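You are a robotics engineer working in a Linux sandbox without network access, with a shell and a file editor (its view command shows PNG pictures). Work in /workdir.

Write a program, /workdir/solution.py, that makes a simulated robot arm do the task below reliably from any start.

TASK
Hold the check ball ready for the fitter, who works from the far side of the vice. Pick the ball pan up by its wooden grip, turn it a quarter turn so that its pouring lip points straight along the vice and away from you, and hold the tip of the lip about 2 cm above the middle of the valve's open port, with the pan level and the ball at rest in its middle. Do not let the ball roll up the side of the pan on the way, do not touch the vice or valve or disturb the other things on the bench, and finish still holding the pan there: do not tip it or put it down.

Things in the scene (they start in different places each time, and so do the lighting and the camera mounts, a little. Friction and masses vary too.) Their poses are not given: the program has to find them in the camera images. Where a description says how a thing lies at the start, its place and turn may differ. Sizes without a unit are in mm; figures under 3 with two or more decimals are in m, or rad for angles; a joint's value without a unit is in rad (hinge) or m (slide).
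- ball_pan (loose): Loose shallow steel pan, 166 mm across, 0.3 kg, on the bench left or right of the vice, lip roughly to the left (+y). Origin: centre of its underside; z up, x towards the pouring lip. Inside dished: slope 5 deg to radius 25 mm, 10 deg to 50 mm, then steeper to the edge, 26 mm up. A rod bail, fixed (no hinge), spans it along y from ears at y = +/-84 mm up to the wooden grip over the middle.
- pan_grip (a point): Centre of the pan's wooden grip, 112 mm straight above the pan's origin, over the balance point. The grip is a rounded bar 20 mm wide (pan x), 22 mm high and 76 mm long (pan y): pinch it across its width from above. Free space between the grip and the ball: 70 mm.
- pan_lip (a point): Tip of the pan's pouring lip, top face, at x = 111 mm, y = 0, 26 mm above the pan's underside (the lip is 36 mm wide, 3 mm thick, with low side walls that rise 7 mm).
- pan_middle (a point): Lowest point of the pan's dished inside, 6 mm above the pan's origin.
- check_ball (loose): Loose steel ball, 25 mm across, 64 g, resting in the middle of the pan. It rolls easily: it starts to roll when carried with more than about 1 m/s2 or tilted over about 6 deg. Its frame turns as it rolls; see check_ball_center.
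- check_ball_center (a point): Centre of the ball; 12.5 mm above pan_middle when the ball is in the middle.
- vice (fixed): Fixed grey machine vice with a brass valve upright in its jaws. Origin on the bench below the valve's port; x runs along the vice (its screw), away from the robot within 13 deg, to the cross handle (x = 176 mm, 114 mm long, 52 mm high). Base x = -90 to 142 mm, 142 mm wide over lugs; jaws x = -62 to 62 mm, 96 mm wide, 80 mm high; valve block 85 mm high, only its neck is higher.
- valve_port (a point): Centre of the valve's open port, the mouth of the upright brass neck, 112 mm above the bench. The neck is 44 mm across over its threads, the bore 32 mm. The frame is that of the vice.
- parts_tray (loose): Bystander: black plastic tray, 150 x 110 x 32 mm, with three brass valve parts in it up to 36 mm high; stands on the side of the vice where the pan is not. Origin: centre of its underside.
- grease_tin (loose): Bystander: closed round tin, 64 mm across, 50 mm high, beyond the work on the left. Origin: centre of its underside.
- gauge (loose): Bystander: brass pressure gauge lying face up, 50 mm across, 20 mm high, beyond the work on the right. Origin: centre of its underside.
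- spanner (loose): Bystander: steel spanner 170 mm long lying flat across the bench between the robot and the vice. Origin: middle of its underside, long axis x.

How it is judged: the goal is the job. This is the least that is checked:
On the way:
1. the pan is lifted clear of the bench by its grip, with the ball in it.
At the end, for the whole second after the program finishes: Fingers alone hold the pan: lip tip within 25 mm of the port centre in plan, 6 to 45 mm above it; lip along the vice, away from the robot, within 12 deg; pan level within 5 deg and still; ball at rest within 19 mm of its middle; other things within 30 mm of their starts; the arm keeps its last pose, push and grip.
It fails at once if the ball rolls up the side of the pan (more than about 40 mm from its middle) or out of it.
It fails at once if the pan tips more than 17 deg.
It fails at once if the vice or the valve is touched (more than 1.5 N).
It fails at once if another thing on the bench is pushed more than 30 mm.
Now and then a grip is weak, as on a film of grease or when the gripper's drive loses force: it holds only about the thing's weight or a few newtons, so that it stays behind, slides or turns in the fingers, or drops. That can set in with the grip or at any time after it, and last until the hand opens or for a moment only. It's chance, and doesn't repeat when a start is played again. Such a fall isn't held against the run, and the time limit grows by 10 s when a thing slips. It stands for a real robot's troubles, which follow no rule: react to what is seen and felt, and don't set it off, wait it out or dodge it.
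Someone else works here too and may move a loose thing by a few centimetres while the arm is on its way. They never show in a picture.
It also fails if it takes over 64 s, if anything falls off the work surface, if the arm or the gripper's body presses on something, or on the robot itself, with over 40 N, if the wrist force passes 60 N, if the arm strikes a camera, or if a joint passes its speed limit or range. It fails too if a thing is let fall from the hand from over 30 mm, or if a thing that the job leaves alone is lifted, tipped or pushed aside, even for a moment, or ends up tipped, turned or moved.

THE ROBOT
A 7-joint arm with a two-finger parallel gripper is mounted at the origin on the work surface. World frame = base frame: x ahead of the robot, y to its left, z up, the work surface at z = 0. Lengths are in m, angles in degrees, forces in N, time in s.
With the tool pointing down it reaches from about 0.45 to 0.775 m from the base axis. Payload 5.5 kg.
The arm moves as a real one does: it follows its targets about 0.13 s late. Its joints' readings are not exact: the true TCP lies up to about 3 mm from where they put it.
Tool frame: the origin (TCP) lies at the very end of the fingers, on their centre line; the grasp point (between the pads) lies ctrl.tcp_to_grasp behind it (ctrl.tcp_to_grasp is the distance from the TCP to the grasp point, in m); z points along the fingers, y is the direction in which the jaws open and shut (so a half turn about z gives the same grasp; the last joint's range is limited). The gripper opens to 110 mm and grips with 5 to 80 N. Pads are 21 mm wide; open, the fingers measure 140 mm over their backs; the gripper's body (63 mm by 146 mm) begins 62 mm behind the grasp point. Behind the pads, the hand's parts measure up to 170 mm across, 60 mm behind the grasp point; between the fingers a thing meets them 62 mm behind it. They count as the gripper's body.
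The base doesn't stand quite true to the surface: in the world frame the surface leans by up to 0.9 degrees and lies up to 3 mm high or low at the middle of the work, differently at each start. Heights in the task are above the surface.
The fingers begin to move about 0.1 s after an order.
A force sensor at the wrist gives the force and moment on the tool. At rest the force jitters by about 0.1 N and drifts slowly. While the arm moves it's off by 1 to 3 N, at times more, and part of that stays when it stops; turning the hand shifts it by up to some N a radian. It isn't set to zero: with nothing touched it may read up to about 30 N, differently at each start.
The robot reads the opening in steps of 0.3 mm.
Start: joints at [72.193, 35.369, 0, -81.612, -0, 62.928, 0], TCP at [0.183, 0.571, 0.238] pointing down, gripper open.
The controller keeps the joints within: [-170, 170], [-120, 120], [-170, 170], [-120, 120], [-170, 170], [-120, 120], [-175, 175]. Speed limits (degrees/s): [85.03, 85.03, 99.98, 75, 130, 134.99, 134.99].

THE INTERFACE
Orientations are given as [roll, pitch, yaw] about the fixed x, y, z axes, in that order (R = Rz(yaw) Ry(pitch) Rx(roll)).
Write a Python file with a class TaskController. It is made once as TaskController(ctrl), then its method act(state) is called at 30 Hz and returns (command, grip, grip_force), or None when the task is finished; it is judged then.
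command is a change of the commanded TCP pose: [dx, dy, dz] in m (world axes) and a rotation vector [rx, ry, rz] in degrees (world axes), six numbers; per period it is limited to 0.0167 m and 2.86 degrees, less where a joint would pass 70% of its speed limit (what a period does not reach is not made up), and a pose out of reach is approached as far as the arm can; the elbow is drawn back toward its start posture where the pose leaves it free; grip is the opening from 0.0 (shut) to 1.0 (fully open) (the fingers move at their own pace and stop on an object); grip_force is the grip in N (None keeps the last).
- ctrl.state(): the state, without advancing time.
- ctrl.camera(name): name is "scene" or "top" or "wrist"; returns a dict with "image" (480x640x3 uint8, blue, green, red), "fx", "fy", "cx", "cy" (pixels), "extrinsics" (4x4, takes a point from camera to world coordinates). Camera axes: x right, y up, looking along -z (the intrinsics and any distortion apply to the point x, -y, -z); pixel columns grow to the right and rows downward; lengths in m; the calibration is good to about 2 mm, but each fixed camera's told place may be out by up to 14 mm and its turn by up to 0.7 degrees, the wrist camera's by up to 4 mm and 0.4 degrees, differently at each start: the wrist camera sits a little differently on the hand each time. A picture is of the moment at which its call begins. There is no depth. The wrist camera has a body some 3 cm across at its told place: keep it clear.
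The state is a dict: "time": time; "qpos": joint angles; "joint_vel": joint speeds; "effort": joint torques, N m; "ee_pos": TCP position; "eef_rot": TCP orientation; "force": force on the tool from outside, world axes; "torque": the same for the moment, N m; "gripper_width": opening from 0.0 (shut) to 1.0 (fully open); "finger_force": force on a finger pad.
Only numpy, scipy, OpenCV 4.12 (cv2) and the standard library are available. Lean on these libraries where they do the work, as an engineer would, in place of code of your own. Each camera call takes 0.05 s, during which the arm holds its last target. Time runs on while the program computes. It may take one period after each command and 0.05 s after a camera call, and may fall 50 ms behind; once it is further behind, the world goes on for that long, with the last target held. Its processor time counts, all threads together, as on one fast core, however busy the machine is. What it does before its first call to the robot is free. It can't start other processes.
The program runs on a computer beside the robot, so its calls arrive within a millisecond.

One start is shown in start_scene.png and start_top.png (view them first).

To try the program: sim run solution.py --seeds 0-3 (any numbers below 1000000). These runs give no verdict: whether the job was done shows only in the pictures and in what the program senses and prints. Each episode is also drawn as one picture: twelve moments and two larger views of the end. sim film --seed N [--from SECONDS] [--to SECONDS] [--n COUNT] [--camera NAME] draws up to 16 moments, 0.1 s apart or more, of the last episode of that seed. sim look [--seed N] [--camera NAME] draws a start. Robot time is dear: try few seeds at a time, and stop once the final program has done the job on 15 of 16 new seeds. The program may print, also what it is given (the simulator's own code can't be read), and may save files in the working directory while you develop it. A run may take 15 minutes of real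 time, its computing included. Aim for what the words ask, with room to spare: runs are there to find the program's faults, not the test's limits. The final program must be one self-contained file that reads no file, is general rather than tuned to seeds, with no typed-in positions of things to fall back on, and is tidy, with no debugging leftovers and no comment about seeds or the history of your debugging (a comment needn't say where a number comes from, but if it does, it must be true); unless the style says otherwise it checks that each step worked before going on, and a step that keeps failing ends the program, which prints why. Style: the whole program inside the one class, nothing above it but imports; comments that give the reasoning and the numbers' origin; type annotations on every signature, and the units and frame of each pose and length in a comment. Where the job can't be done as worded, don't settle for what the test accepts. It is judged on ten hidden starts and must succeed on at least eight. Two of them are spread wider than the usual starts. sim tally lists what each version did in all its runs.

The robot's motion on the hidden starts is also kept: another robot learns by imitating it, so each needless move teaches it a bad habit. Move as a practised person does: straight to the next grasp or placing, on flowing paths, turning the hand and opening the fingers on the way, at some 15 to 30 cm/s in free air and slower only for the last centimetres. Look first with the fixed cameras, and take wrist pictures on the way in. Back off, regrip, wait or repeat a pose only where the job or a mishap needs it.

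View /workdir/start_scene.png

View /workdir/start_top.png

```bash
cd /workdir; ls -la; sim --help; sim run --help; sim look --help; sim film --help; python3 -V; nproc
```

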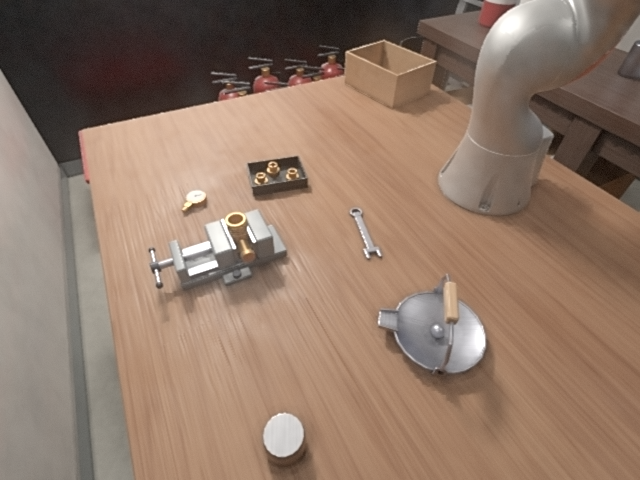

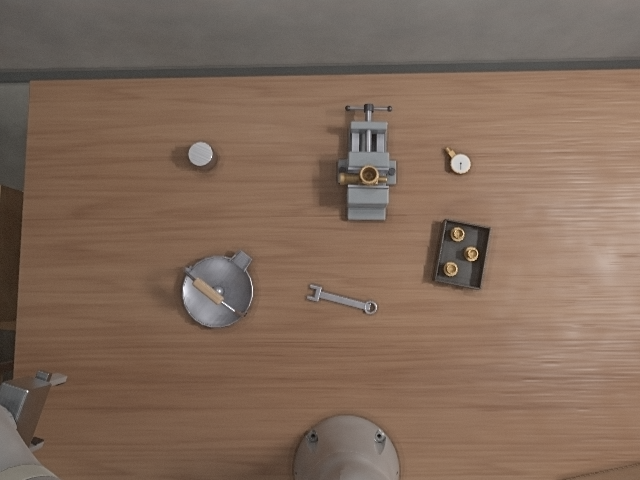

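```text
total 732
drwxr-xr-x  3 agent agent   4096 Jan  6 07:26 .
drwxr-xr-x 23 root  root    4096 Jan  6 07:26 ..
drwxr-xr-x  2 agent agent   4096 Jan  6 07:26 pics
-rw-r--r--  1 agent agent 382721 Jan  1  1970 start_scene.png
-rw-r--r--  1 agent agent 348729 Jan  1  1970 start_top.png
usage: sim [-h] {run,look,film,tally} ...

positional arguments:
  {run,look,film,tally}

options:
  -h, --help            show this help message and exit
usage: sim run [-h] [--seeds SEEDS] [--film] program

positional arguments:
  program

options:
  -h, --help     show this help message and exit
  --seeds SEEDS
  --film
usage: sim look [-h] [--seed SEED] [--camera CAMERA]

options:
  -h, --help       show this help message and exit
  --seed SEED
  --camera CAMERA
usage: sim film [-h] [--seed SEED] [--from START] [--to STOP] [--n N]
                [--camera CAMERA]

options:
  -h, --help       show this help message and exit
  --seed SEED
  --from START
  --to STOP
  --n N
  --camera CAMERA
Python 3.13.15
4
```

```bash
cd /workdir; for s in 0 1 2 3 4 5 6 7; do sim look --seed $s --camera top; done; sim look --seed 0 --camera wrist; sim look --seed 0; ls pics; sim tally
```

```text
picture: /workdir/pics/look_1.png
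picture: /workdir/pics/look_2.png
picture: /workdir/pics/look_3.png
picture: /workdir/pics/look_4.png
picture: /workdir/pics/look_5.png
picture: /workdir/pics/look_6.png
picture: /workdir/pics/look_7.png
picture: /workdir/pics/look_8.png
picture: /workdir/pics/look_9.png
picture: /workdir/pics/look_10.png
look_1.png
look_10.png
look_2.png
look_3.png
look_4.png
look_5.png
look_6.png
look_7.png
look_8.png
look_9.png
no runs yet
```

```bash
cd /workdir; cat > mont.py <<'E'
import sys,cv2,numpy as np
out,cols=sys.argv[1],int(sys.argv[2]); ims=[cv2.imread(f) for f in sys.argv[3:]]
while len(ims)%cols: ims.append(np.zeros_like(ims[0]))
cv2.imwrite(out,np.vstack([np.hstack(ims[i:i+cols]) for i in range(0,len(ims),cols)]))
E
python3 mont.py m.png 3 pics/look_{1,2,3,4,5,6,7,8,9}.png
```

View /workdir/m.png

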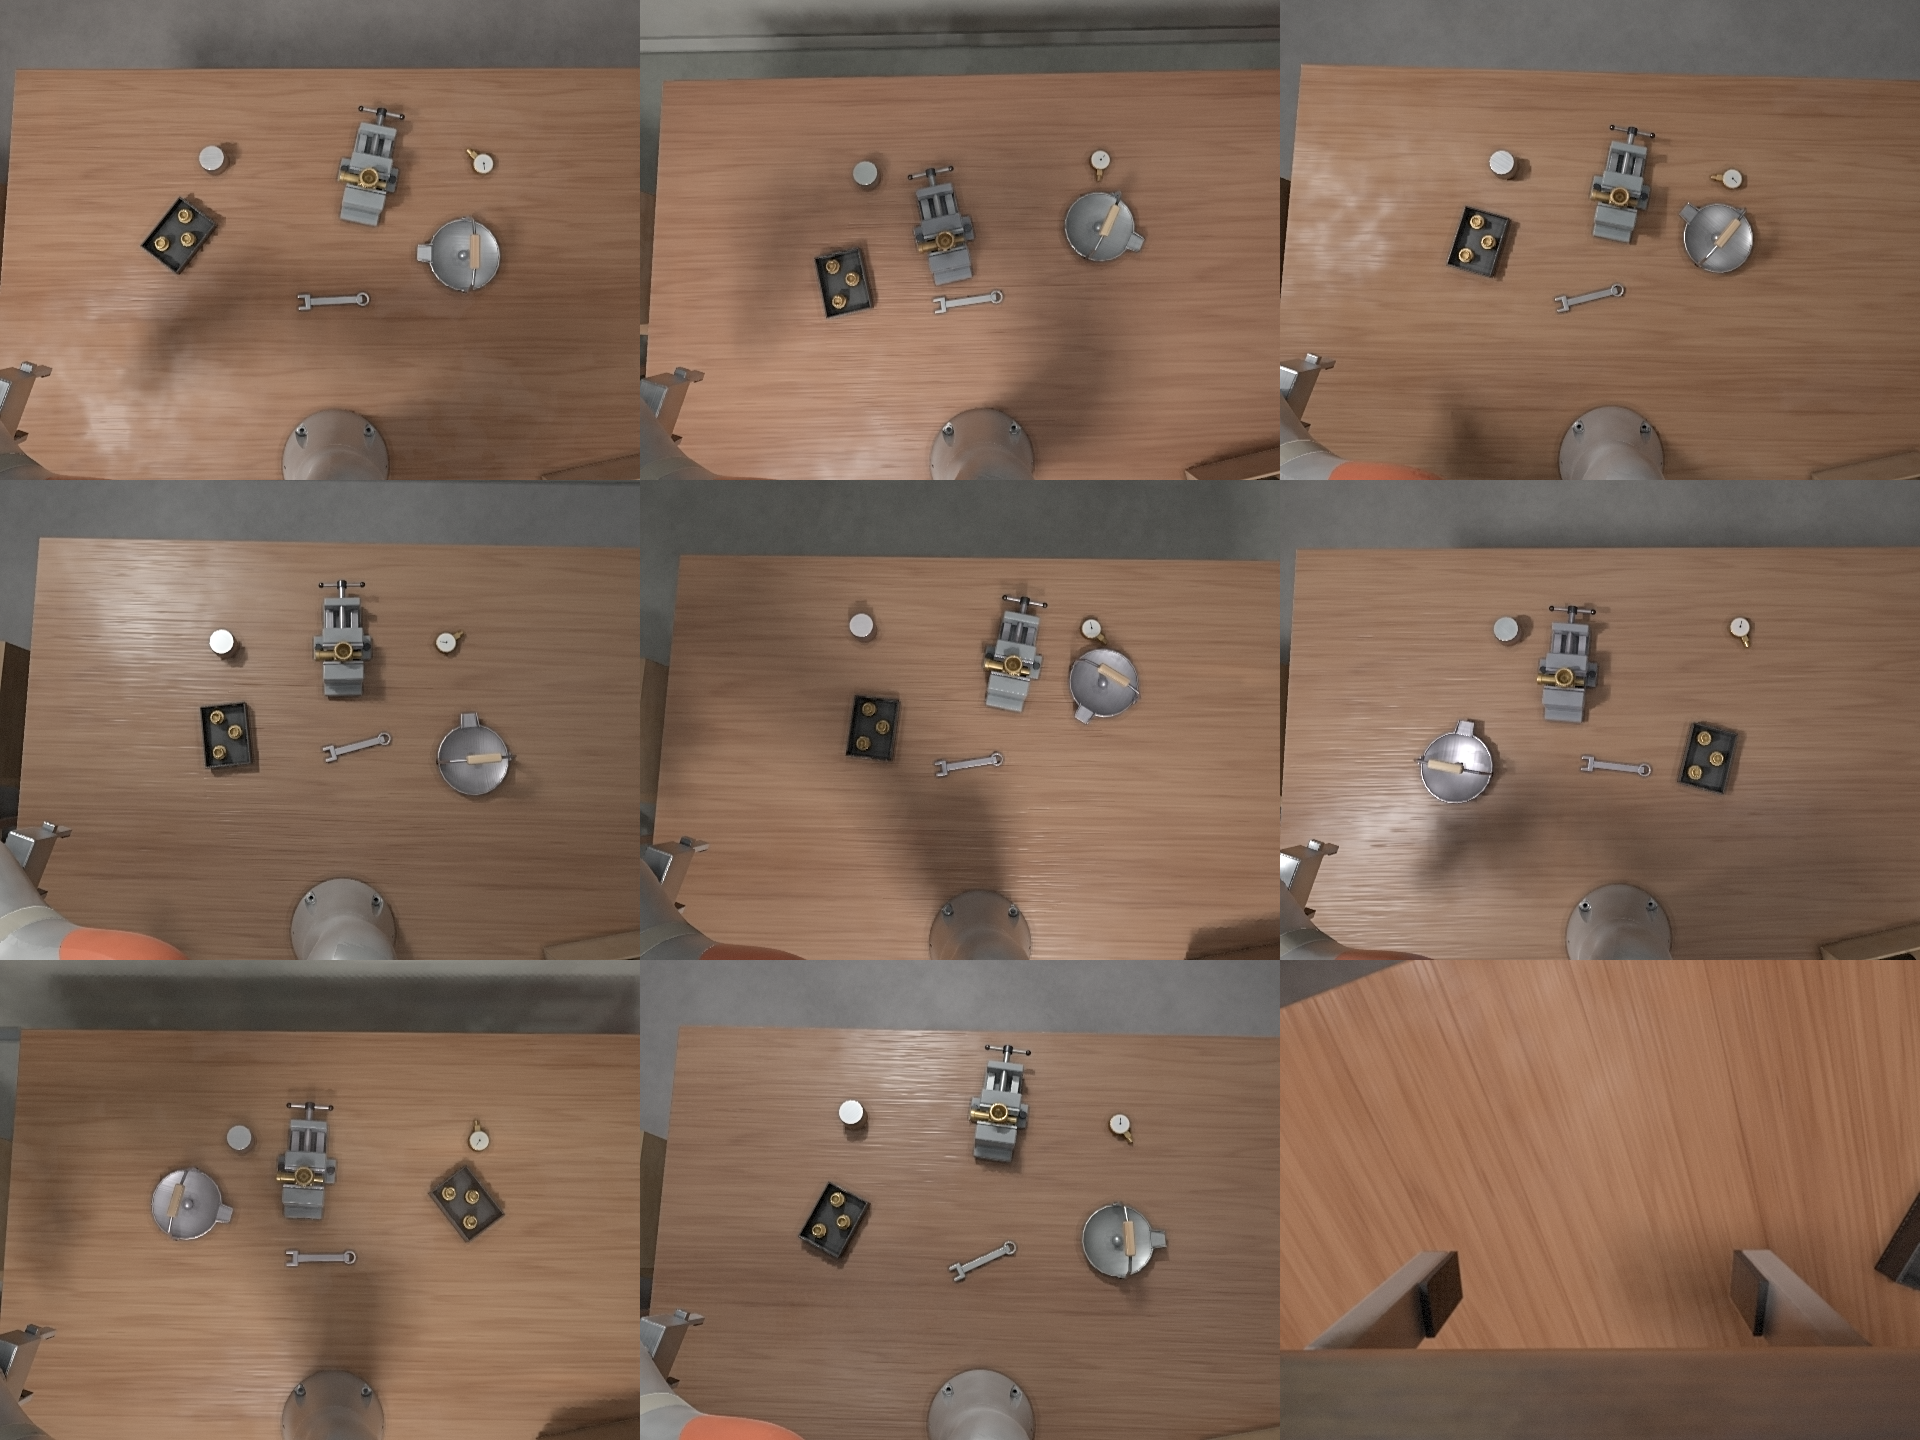

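```bash
cd /workdir; mkdir -p data; cat > dump.py <<'E'
import numpy as np, pickle, os, time
class TaskController:
    def __init__(s, ctrl):
        s.c=ctrl
    def act(s, st):
        d={n:s.c.camera(n) for n in ("top","scene","wrist")}
        d['state']=st
        np.set_printoptions(precision=4,suppress=True)
        k=int(abs(d['top']['extrinsics'][0,3])*1e7)
        print(k, st, s.c.tcp_to_grasp, [a for a in dir(s.c) if a[0]!='_'])
        for n in ("top","scene","wrist"): print(n,{a:b for a,b in d[n].items() if a!='image'})
        pickle.dump(d,open(f'/workdir/data/s_{time.time():.3f}_{k}.pkl','wb'))
        return None
E
time sim run dump.py --seeds 0-1; ls data pics
```

```text
seed 0: ran (1.45 s)
  peaks (forces smoothed over 0.04 s; joint_speed as a share of its limit): {'wrist_N': 0.03, 'joint_speed': 0.0}
  printed:
    3915587 {'time': 0.0, 'qpos': array([ 72.1925,  35.3686,   0.0004, -81.612 ,  -0.    ,  62.9274,
             0.0004]), 'joint_vel': array([-0.1671, -0.0724, -0.1364, -0.0112,  0.0807,  0.2534,  0.0228]), 'effort': array([ -0.1909, -60.4399,  -0.6084,  24.6218,  -0.6466,   0.0253,
             0.0039]), 'ee_pos': array([0.1835, 0.5713, 0.2375]), 'eef_rot': array([ 179.9998,    0.092 , -107.8076]), 'force': array([  7.1159,  13.8856, -23.2718]), 'torque': array([ 0.597 , -0.0567,  0.1472]), 'finger_force': 0.0, 'gripper_width': 0.9990769230769231} 0.0125 ['IKError', 'camera', 'state', 'tcp_to_grasp']
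    top {'fx': 508.8177879249471, 'fy': 508.8177879249471, 'cx': 325.47640838765506, 'cy': 237.2568319294408, 'extrinsics': array([[-0.013 ,  0.9934, -0.1135,  0.3916],
           [-0.9999, -0.0137, -0.0054,  0.0144],
           [-0.007 ,  0.1134,  0.9935,  1.2308],
           [ 0.    ,  0.    ,  0.    ,  1.    ]])}
    scene {'fx': 370.1601111315595, 'fy': 370.1601111315595, 'cx': 324.0657145179439, 'cy': 240.30476977319512, 'extrinsics': array([[-0.8732, -0.3519,  0.3371,  0.7612],
           [ 0.487 , -0.6554,  0.5774,  0.483 ],
           [ 0.0178,  0.6683,  0.7437,  0.6667],
           [ 0.    ,  0.    ,  0.    ,  1.    ]])}
    wrist {'fx': 368.17174680136685, 'fy': 368.17174680136685, 'cx': 327.4864582874328, 'cy': 237.35332722945193, 'extrinsics': array([[ 0.9523,  0.2941,  0.0809,  0.2091],
           [-0.305 ,  0.9188,  0.2506,  0.6332],
           [-0.0006, -0.2634,  0.9647,  0.3751],
           [ 0.    ,  0.    ,  0.    ,  1.    ]])}
seed 1: ran (1.45 s)
  peaks (forces smoothed over 0.04 s; joint_speed as a share of its limit): {'wrist_N': 0.03, 'joint_speed': 0.0}
  printed:
    3784106 {'time': 0.0, 'qpos': array([ 72.1927,  35.3688,   0.0001, -81.6123,   0.0001,  62.9281,
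            -0.0001]), 'joint_vel': array([-0.1368,  0.017 ,  0.1684,  0.1696,  0.0951,  0.1187,  0.0798]), 'effort': array([ -0.7171, -60.0079,  -0.8544,  24.8247,  -0.6733,  -0.0154,
             0.0039]), 'ee_pos': array([0.1835, 0.5713, 0.2375]), 'eef_rot': array([ 179.9999,    0.0909, -107.8071]), 'force': array([  2.1255, -13.0886,  -5.9969]), 'torque': array([ 0.0179, -0.0737,  0.1547]), 'finger_force': 0.0, 'gripper_width': 0.9990769230769231} 0.0125 ['IKError', 'camera', 'state', 'tcp_to_grasp']
    top {'fx': 508.8177879249471, 'fy': 508.8177879249471, 'cx': 325.47640838765506, 'cy': 237.2568319294408, 'extrinsics': array([[-0.0202,  0.9937, -0.1104,  0.3784],
           [-0.9998, -0.0208, -0.004 ,  0.0389],
           [-0.0062,  0.1103,  0.9939,  1.2451],
           [ 0.    ,  0.    ,  0.    ,  1.    ]])}
    scene {'fx': 370.1601111315595, 'fy': 370.1601111315595, 'cx': 324.0657145179439, 'cy': 240.30476977319512, 'extrinsics': array([[-0.8574, -0.3665,  0.3612,  0.7753],
           [ 0.5144, -0.6323,  0.5794,  0.4678],
           [ 0.016 ,  0.6826,  0.7307,  0.6121],
           [ 0.    ,  0.    ,  0.    ,  1.    ]])}
    wrist {'fx': 368.17174680136685, 'fy': 368.17174680136685, 'cx': 327.4864582874328, 'cy': 237.35332722945193, 'extrinsics': array([[ 0.9523,  0.2941,  0.0809,  0.2091],
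           [-0.305 ,  0.9188,  0.2506,  0.6332],
           [-0.0006, -0.2634,  0.9647,  0.3751],
           [ 0.    ,  0.    ,  0.    ,  1.    ]])}
2 run
data:
s_1799220503.389_3915587.pkl
s_1799220503.473_3784106.pkl

pics:
look_1.png
look_10.png
look_2.png
look_3.png
look_4.png
look_5.png
look_6.png
look_7.png
look_8.png
look_9.png

real	0m4.948s
user	0m0.043s
sys	0m0.026s
```

```bash
cd /workdir; mkdir -p looks; for s in $(seq 0 47); do f=$(sim look --seed $s --camera top | cut -d' ' -f2); mv $f looks/top_$s.png; done
python3 - <<'E'
import cv2,numpy as np
ims=[cv2.imread(f'looks/top_{s}.png')[70:370,120:560] for s in range(8,48)]
cv2.imwrite('m.png',np.vstack([np.hstack(ims[i:i+5]) for i in range(0,40,5)]))
a=[cv2.resize(cv2.imread(f'looks/top_{s}.png')[90:330,y:y+240],None,fx=4,fy=4,interpolation=cv2.INTER_CUBIC) for s,y in((0,300),(5,120))]
cv2.imwrite('z.png',np.hstack(a))
E
```

View /workdir/m.png

View /workdir/z.png

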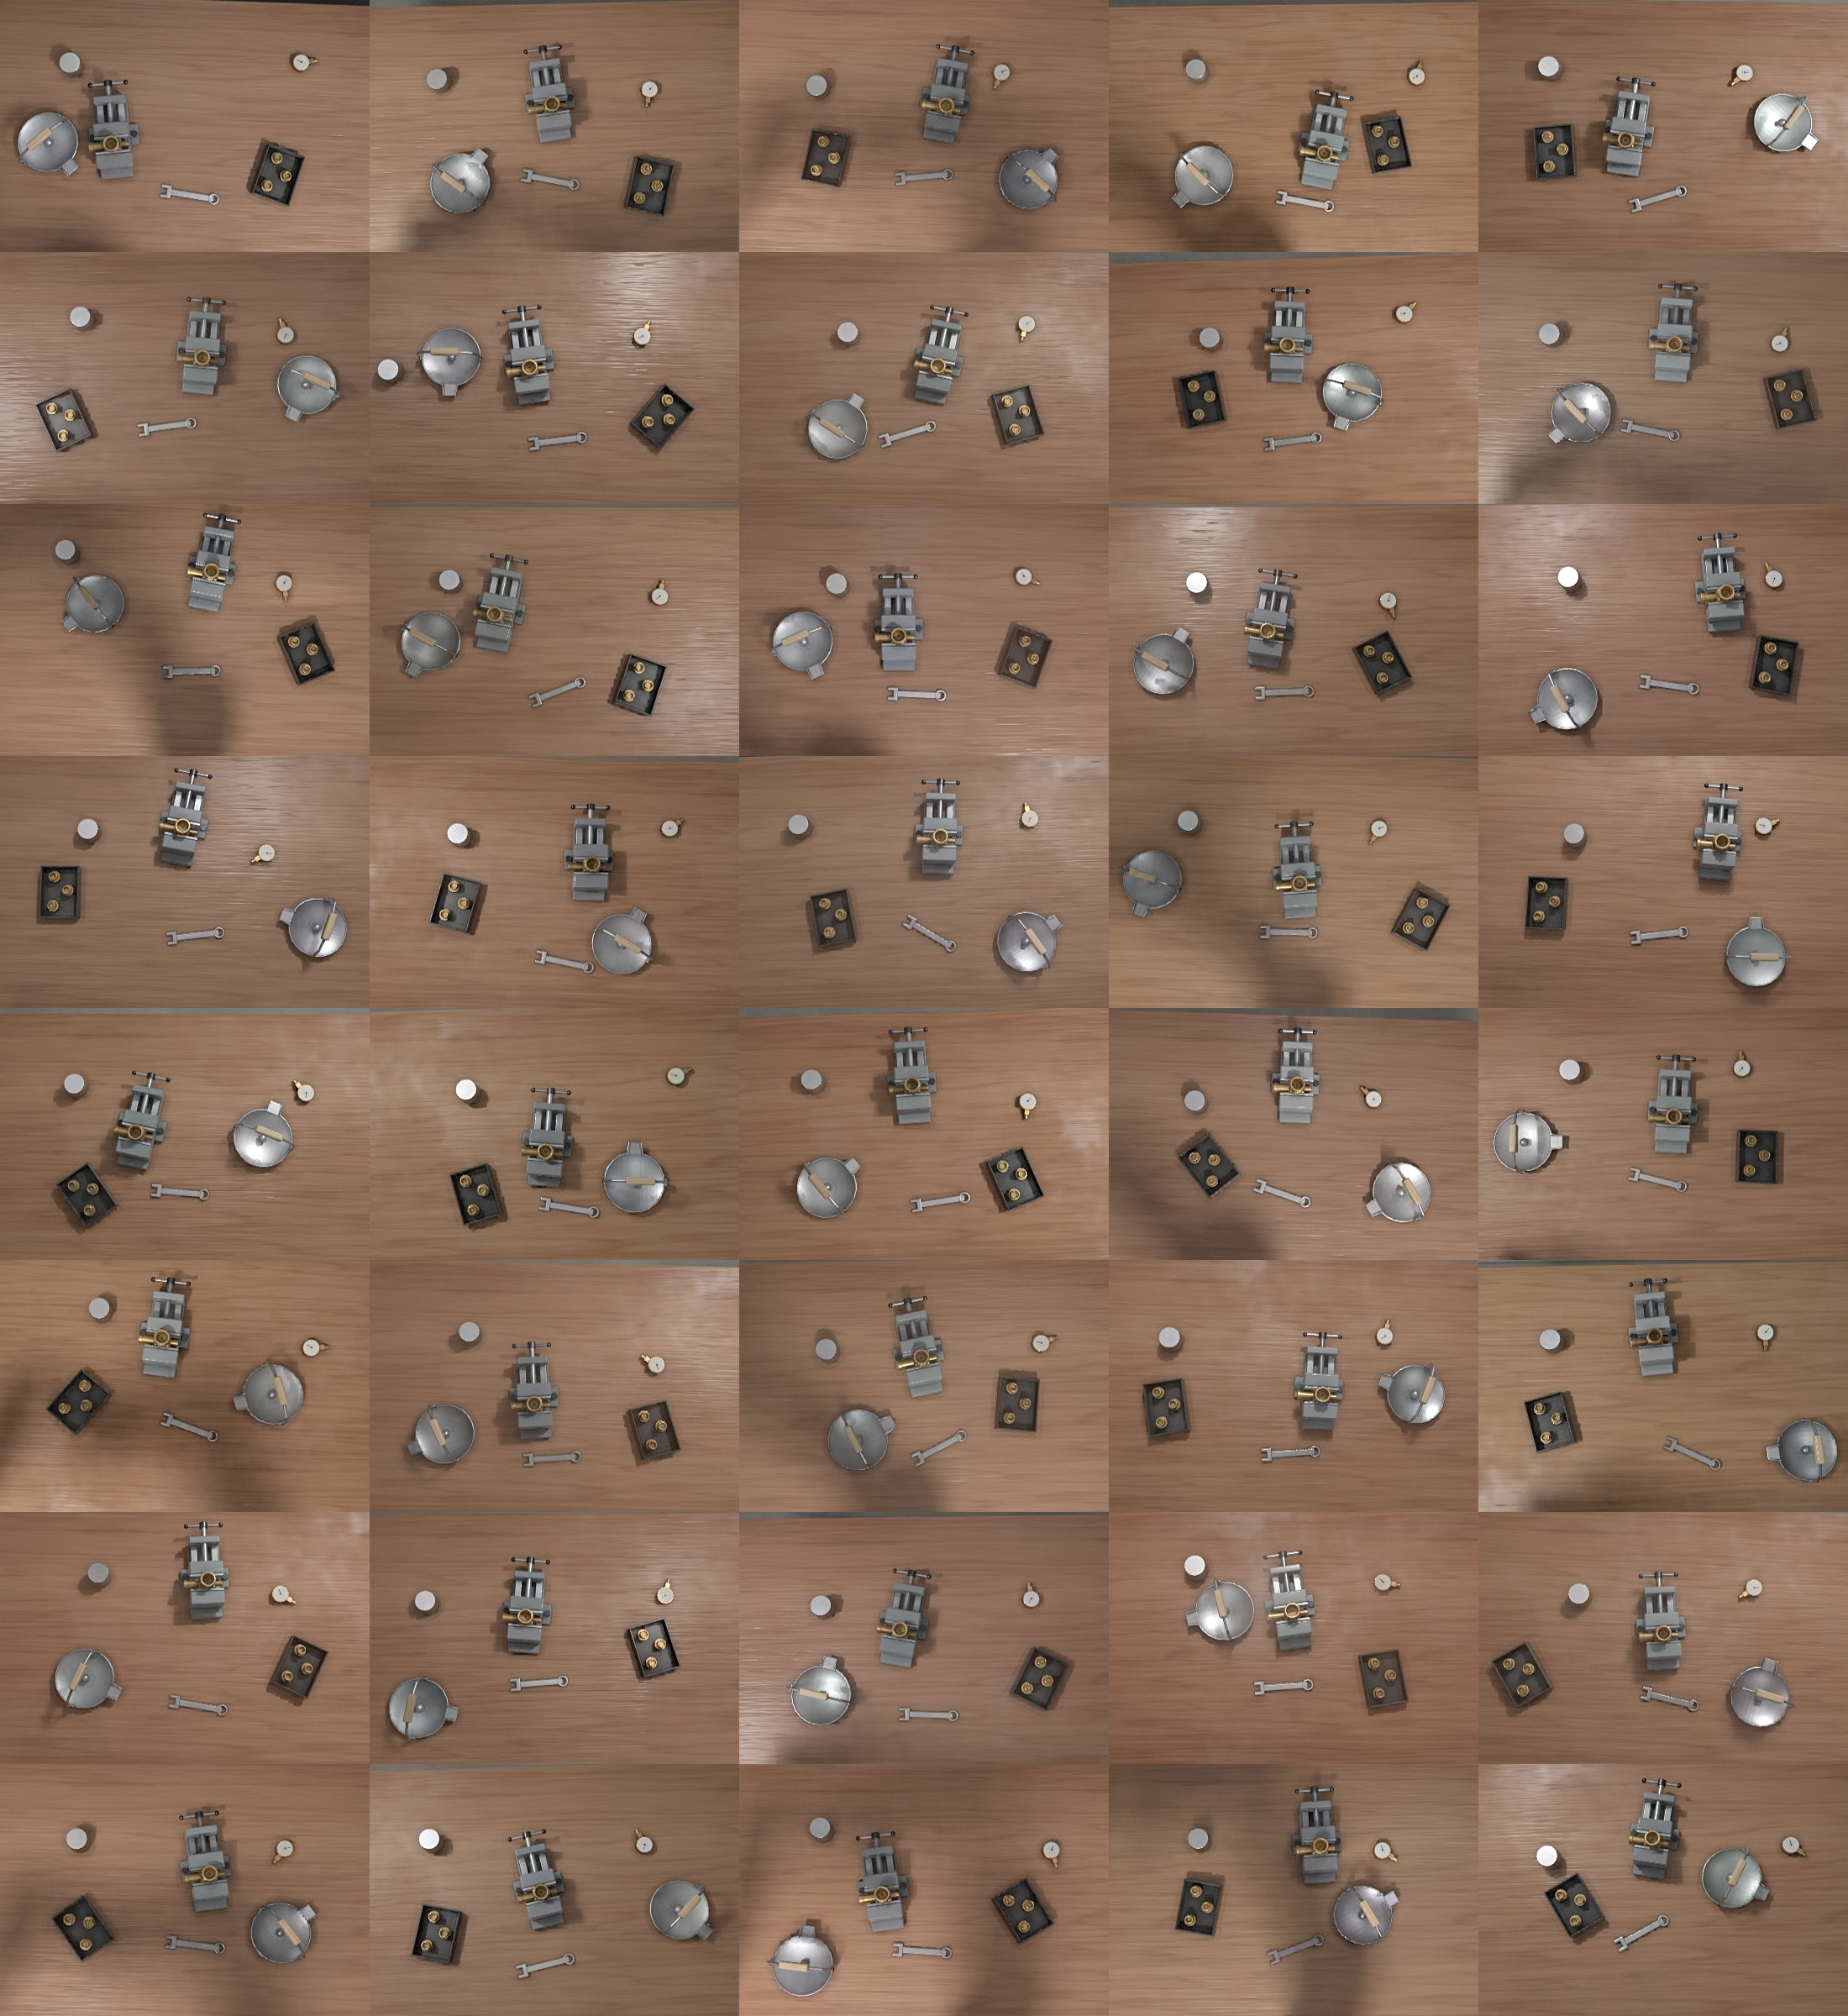

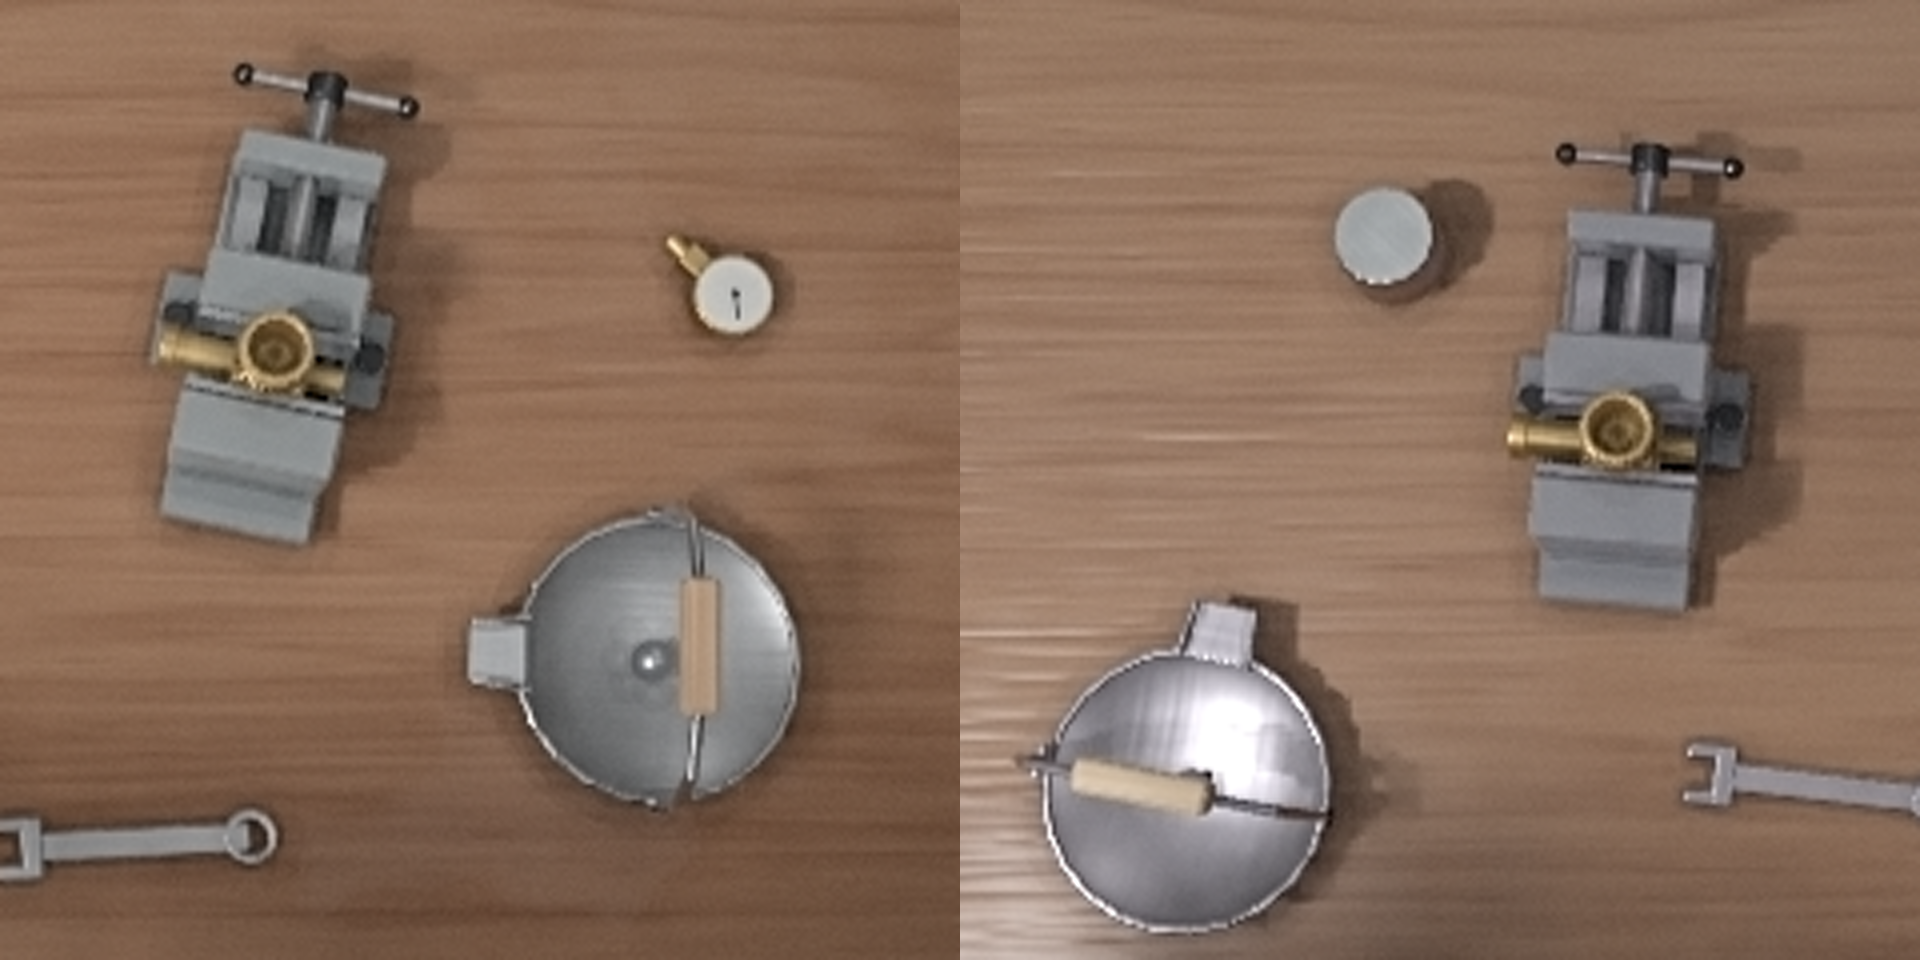

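```bash
cd /workdir; python3 - <<'E'
import cv2,numpy as np
o=[]
for s in (2,3,5,14,23,28,36,47):
    im=cv2.imread(f'looks/top_{s}.png').astype(np.float32)
    b,g,r=cv2.split(im)
    w=(r-b)/(r+b+10); y=(g-b)/(r+b+10)-(r-g)/(r+b+10)
    print(s,np.median(w),np.median(y))
    o.append(np.hstack([np.clip(w*500+50,0,255),np.clip(y*800+100,0,255)])[60:400])
cv2.imwrite('m.png',np.vstack([np.hstack(o[i:i+2]) for i in range(0,8,2)]))
E
```

View /workdir/m.png

```text
2 0.23577236 -0.038759694
3 0.19815668 -0.028169014
5 0.19767442 -0.037383176
14 0.20361991 -0.041322313
23 0.20869565 -0.036764704
28 0.23012552 -0.035856575
36 0.23728813 -0.04545454
47 0.21973094 -0.042654023
[ WARN:0@0.300] global loadsave.cpp:1063 imwrite_ Unsupported depth image for selected encoder is fallbacked to CV_8U.
```

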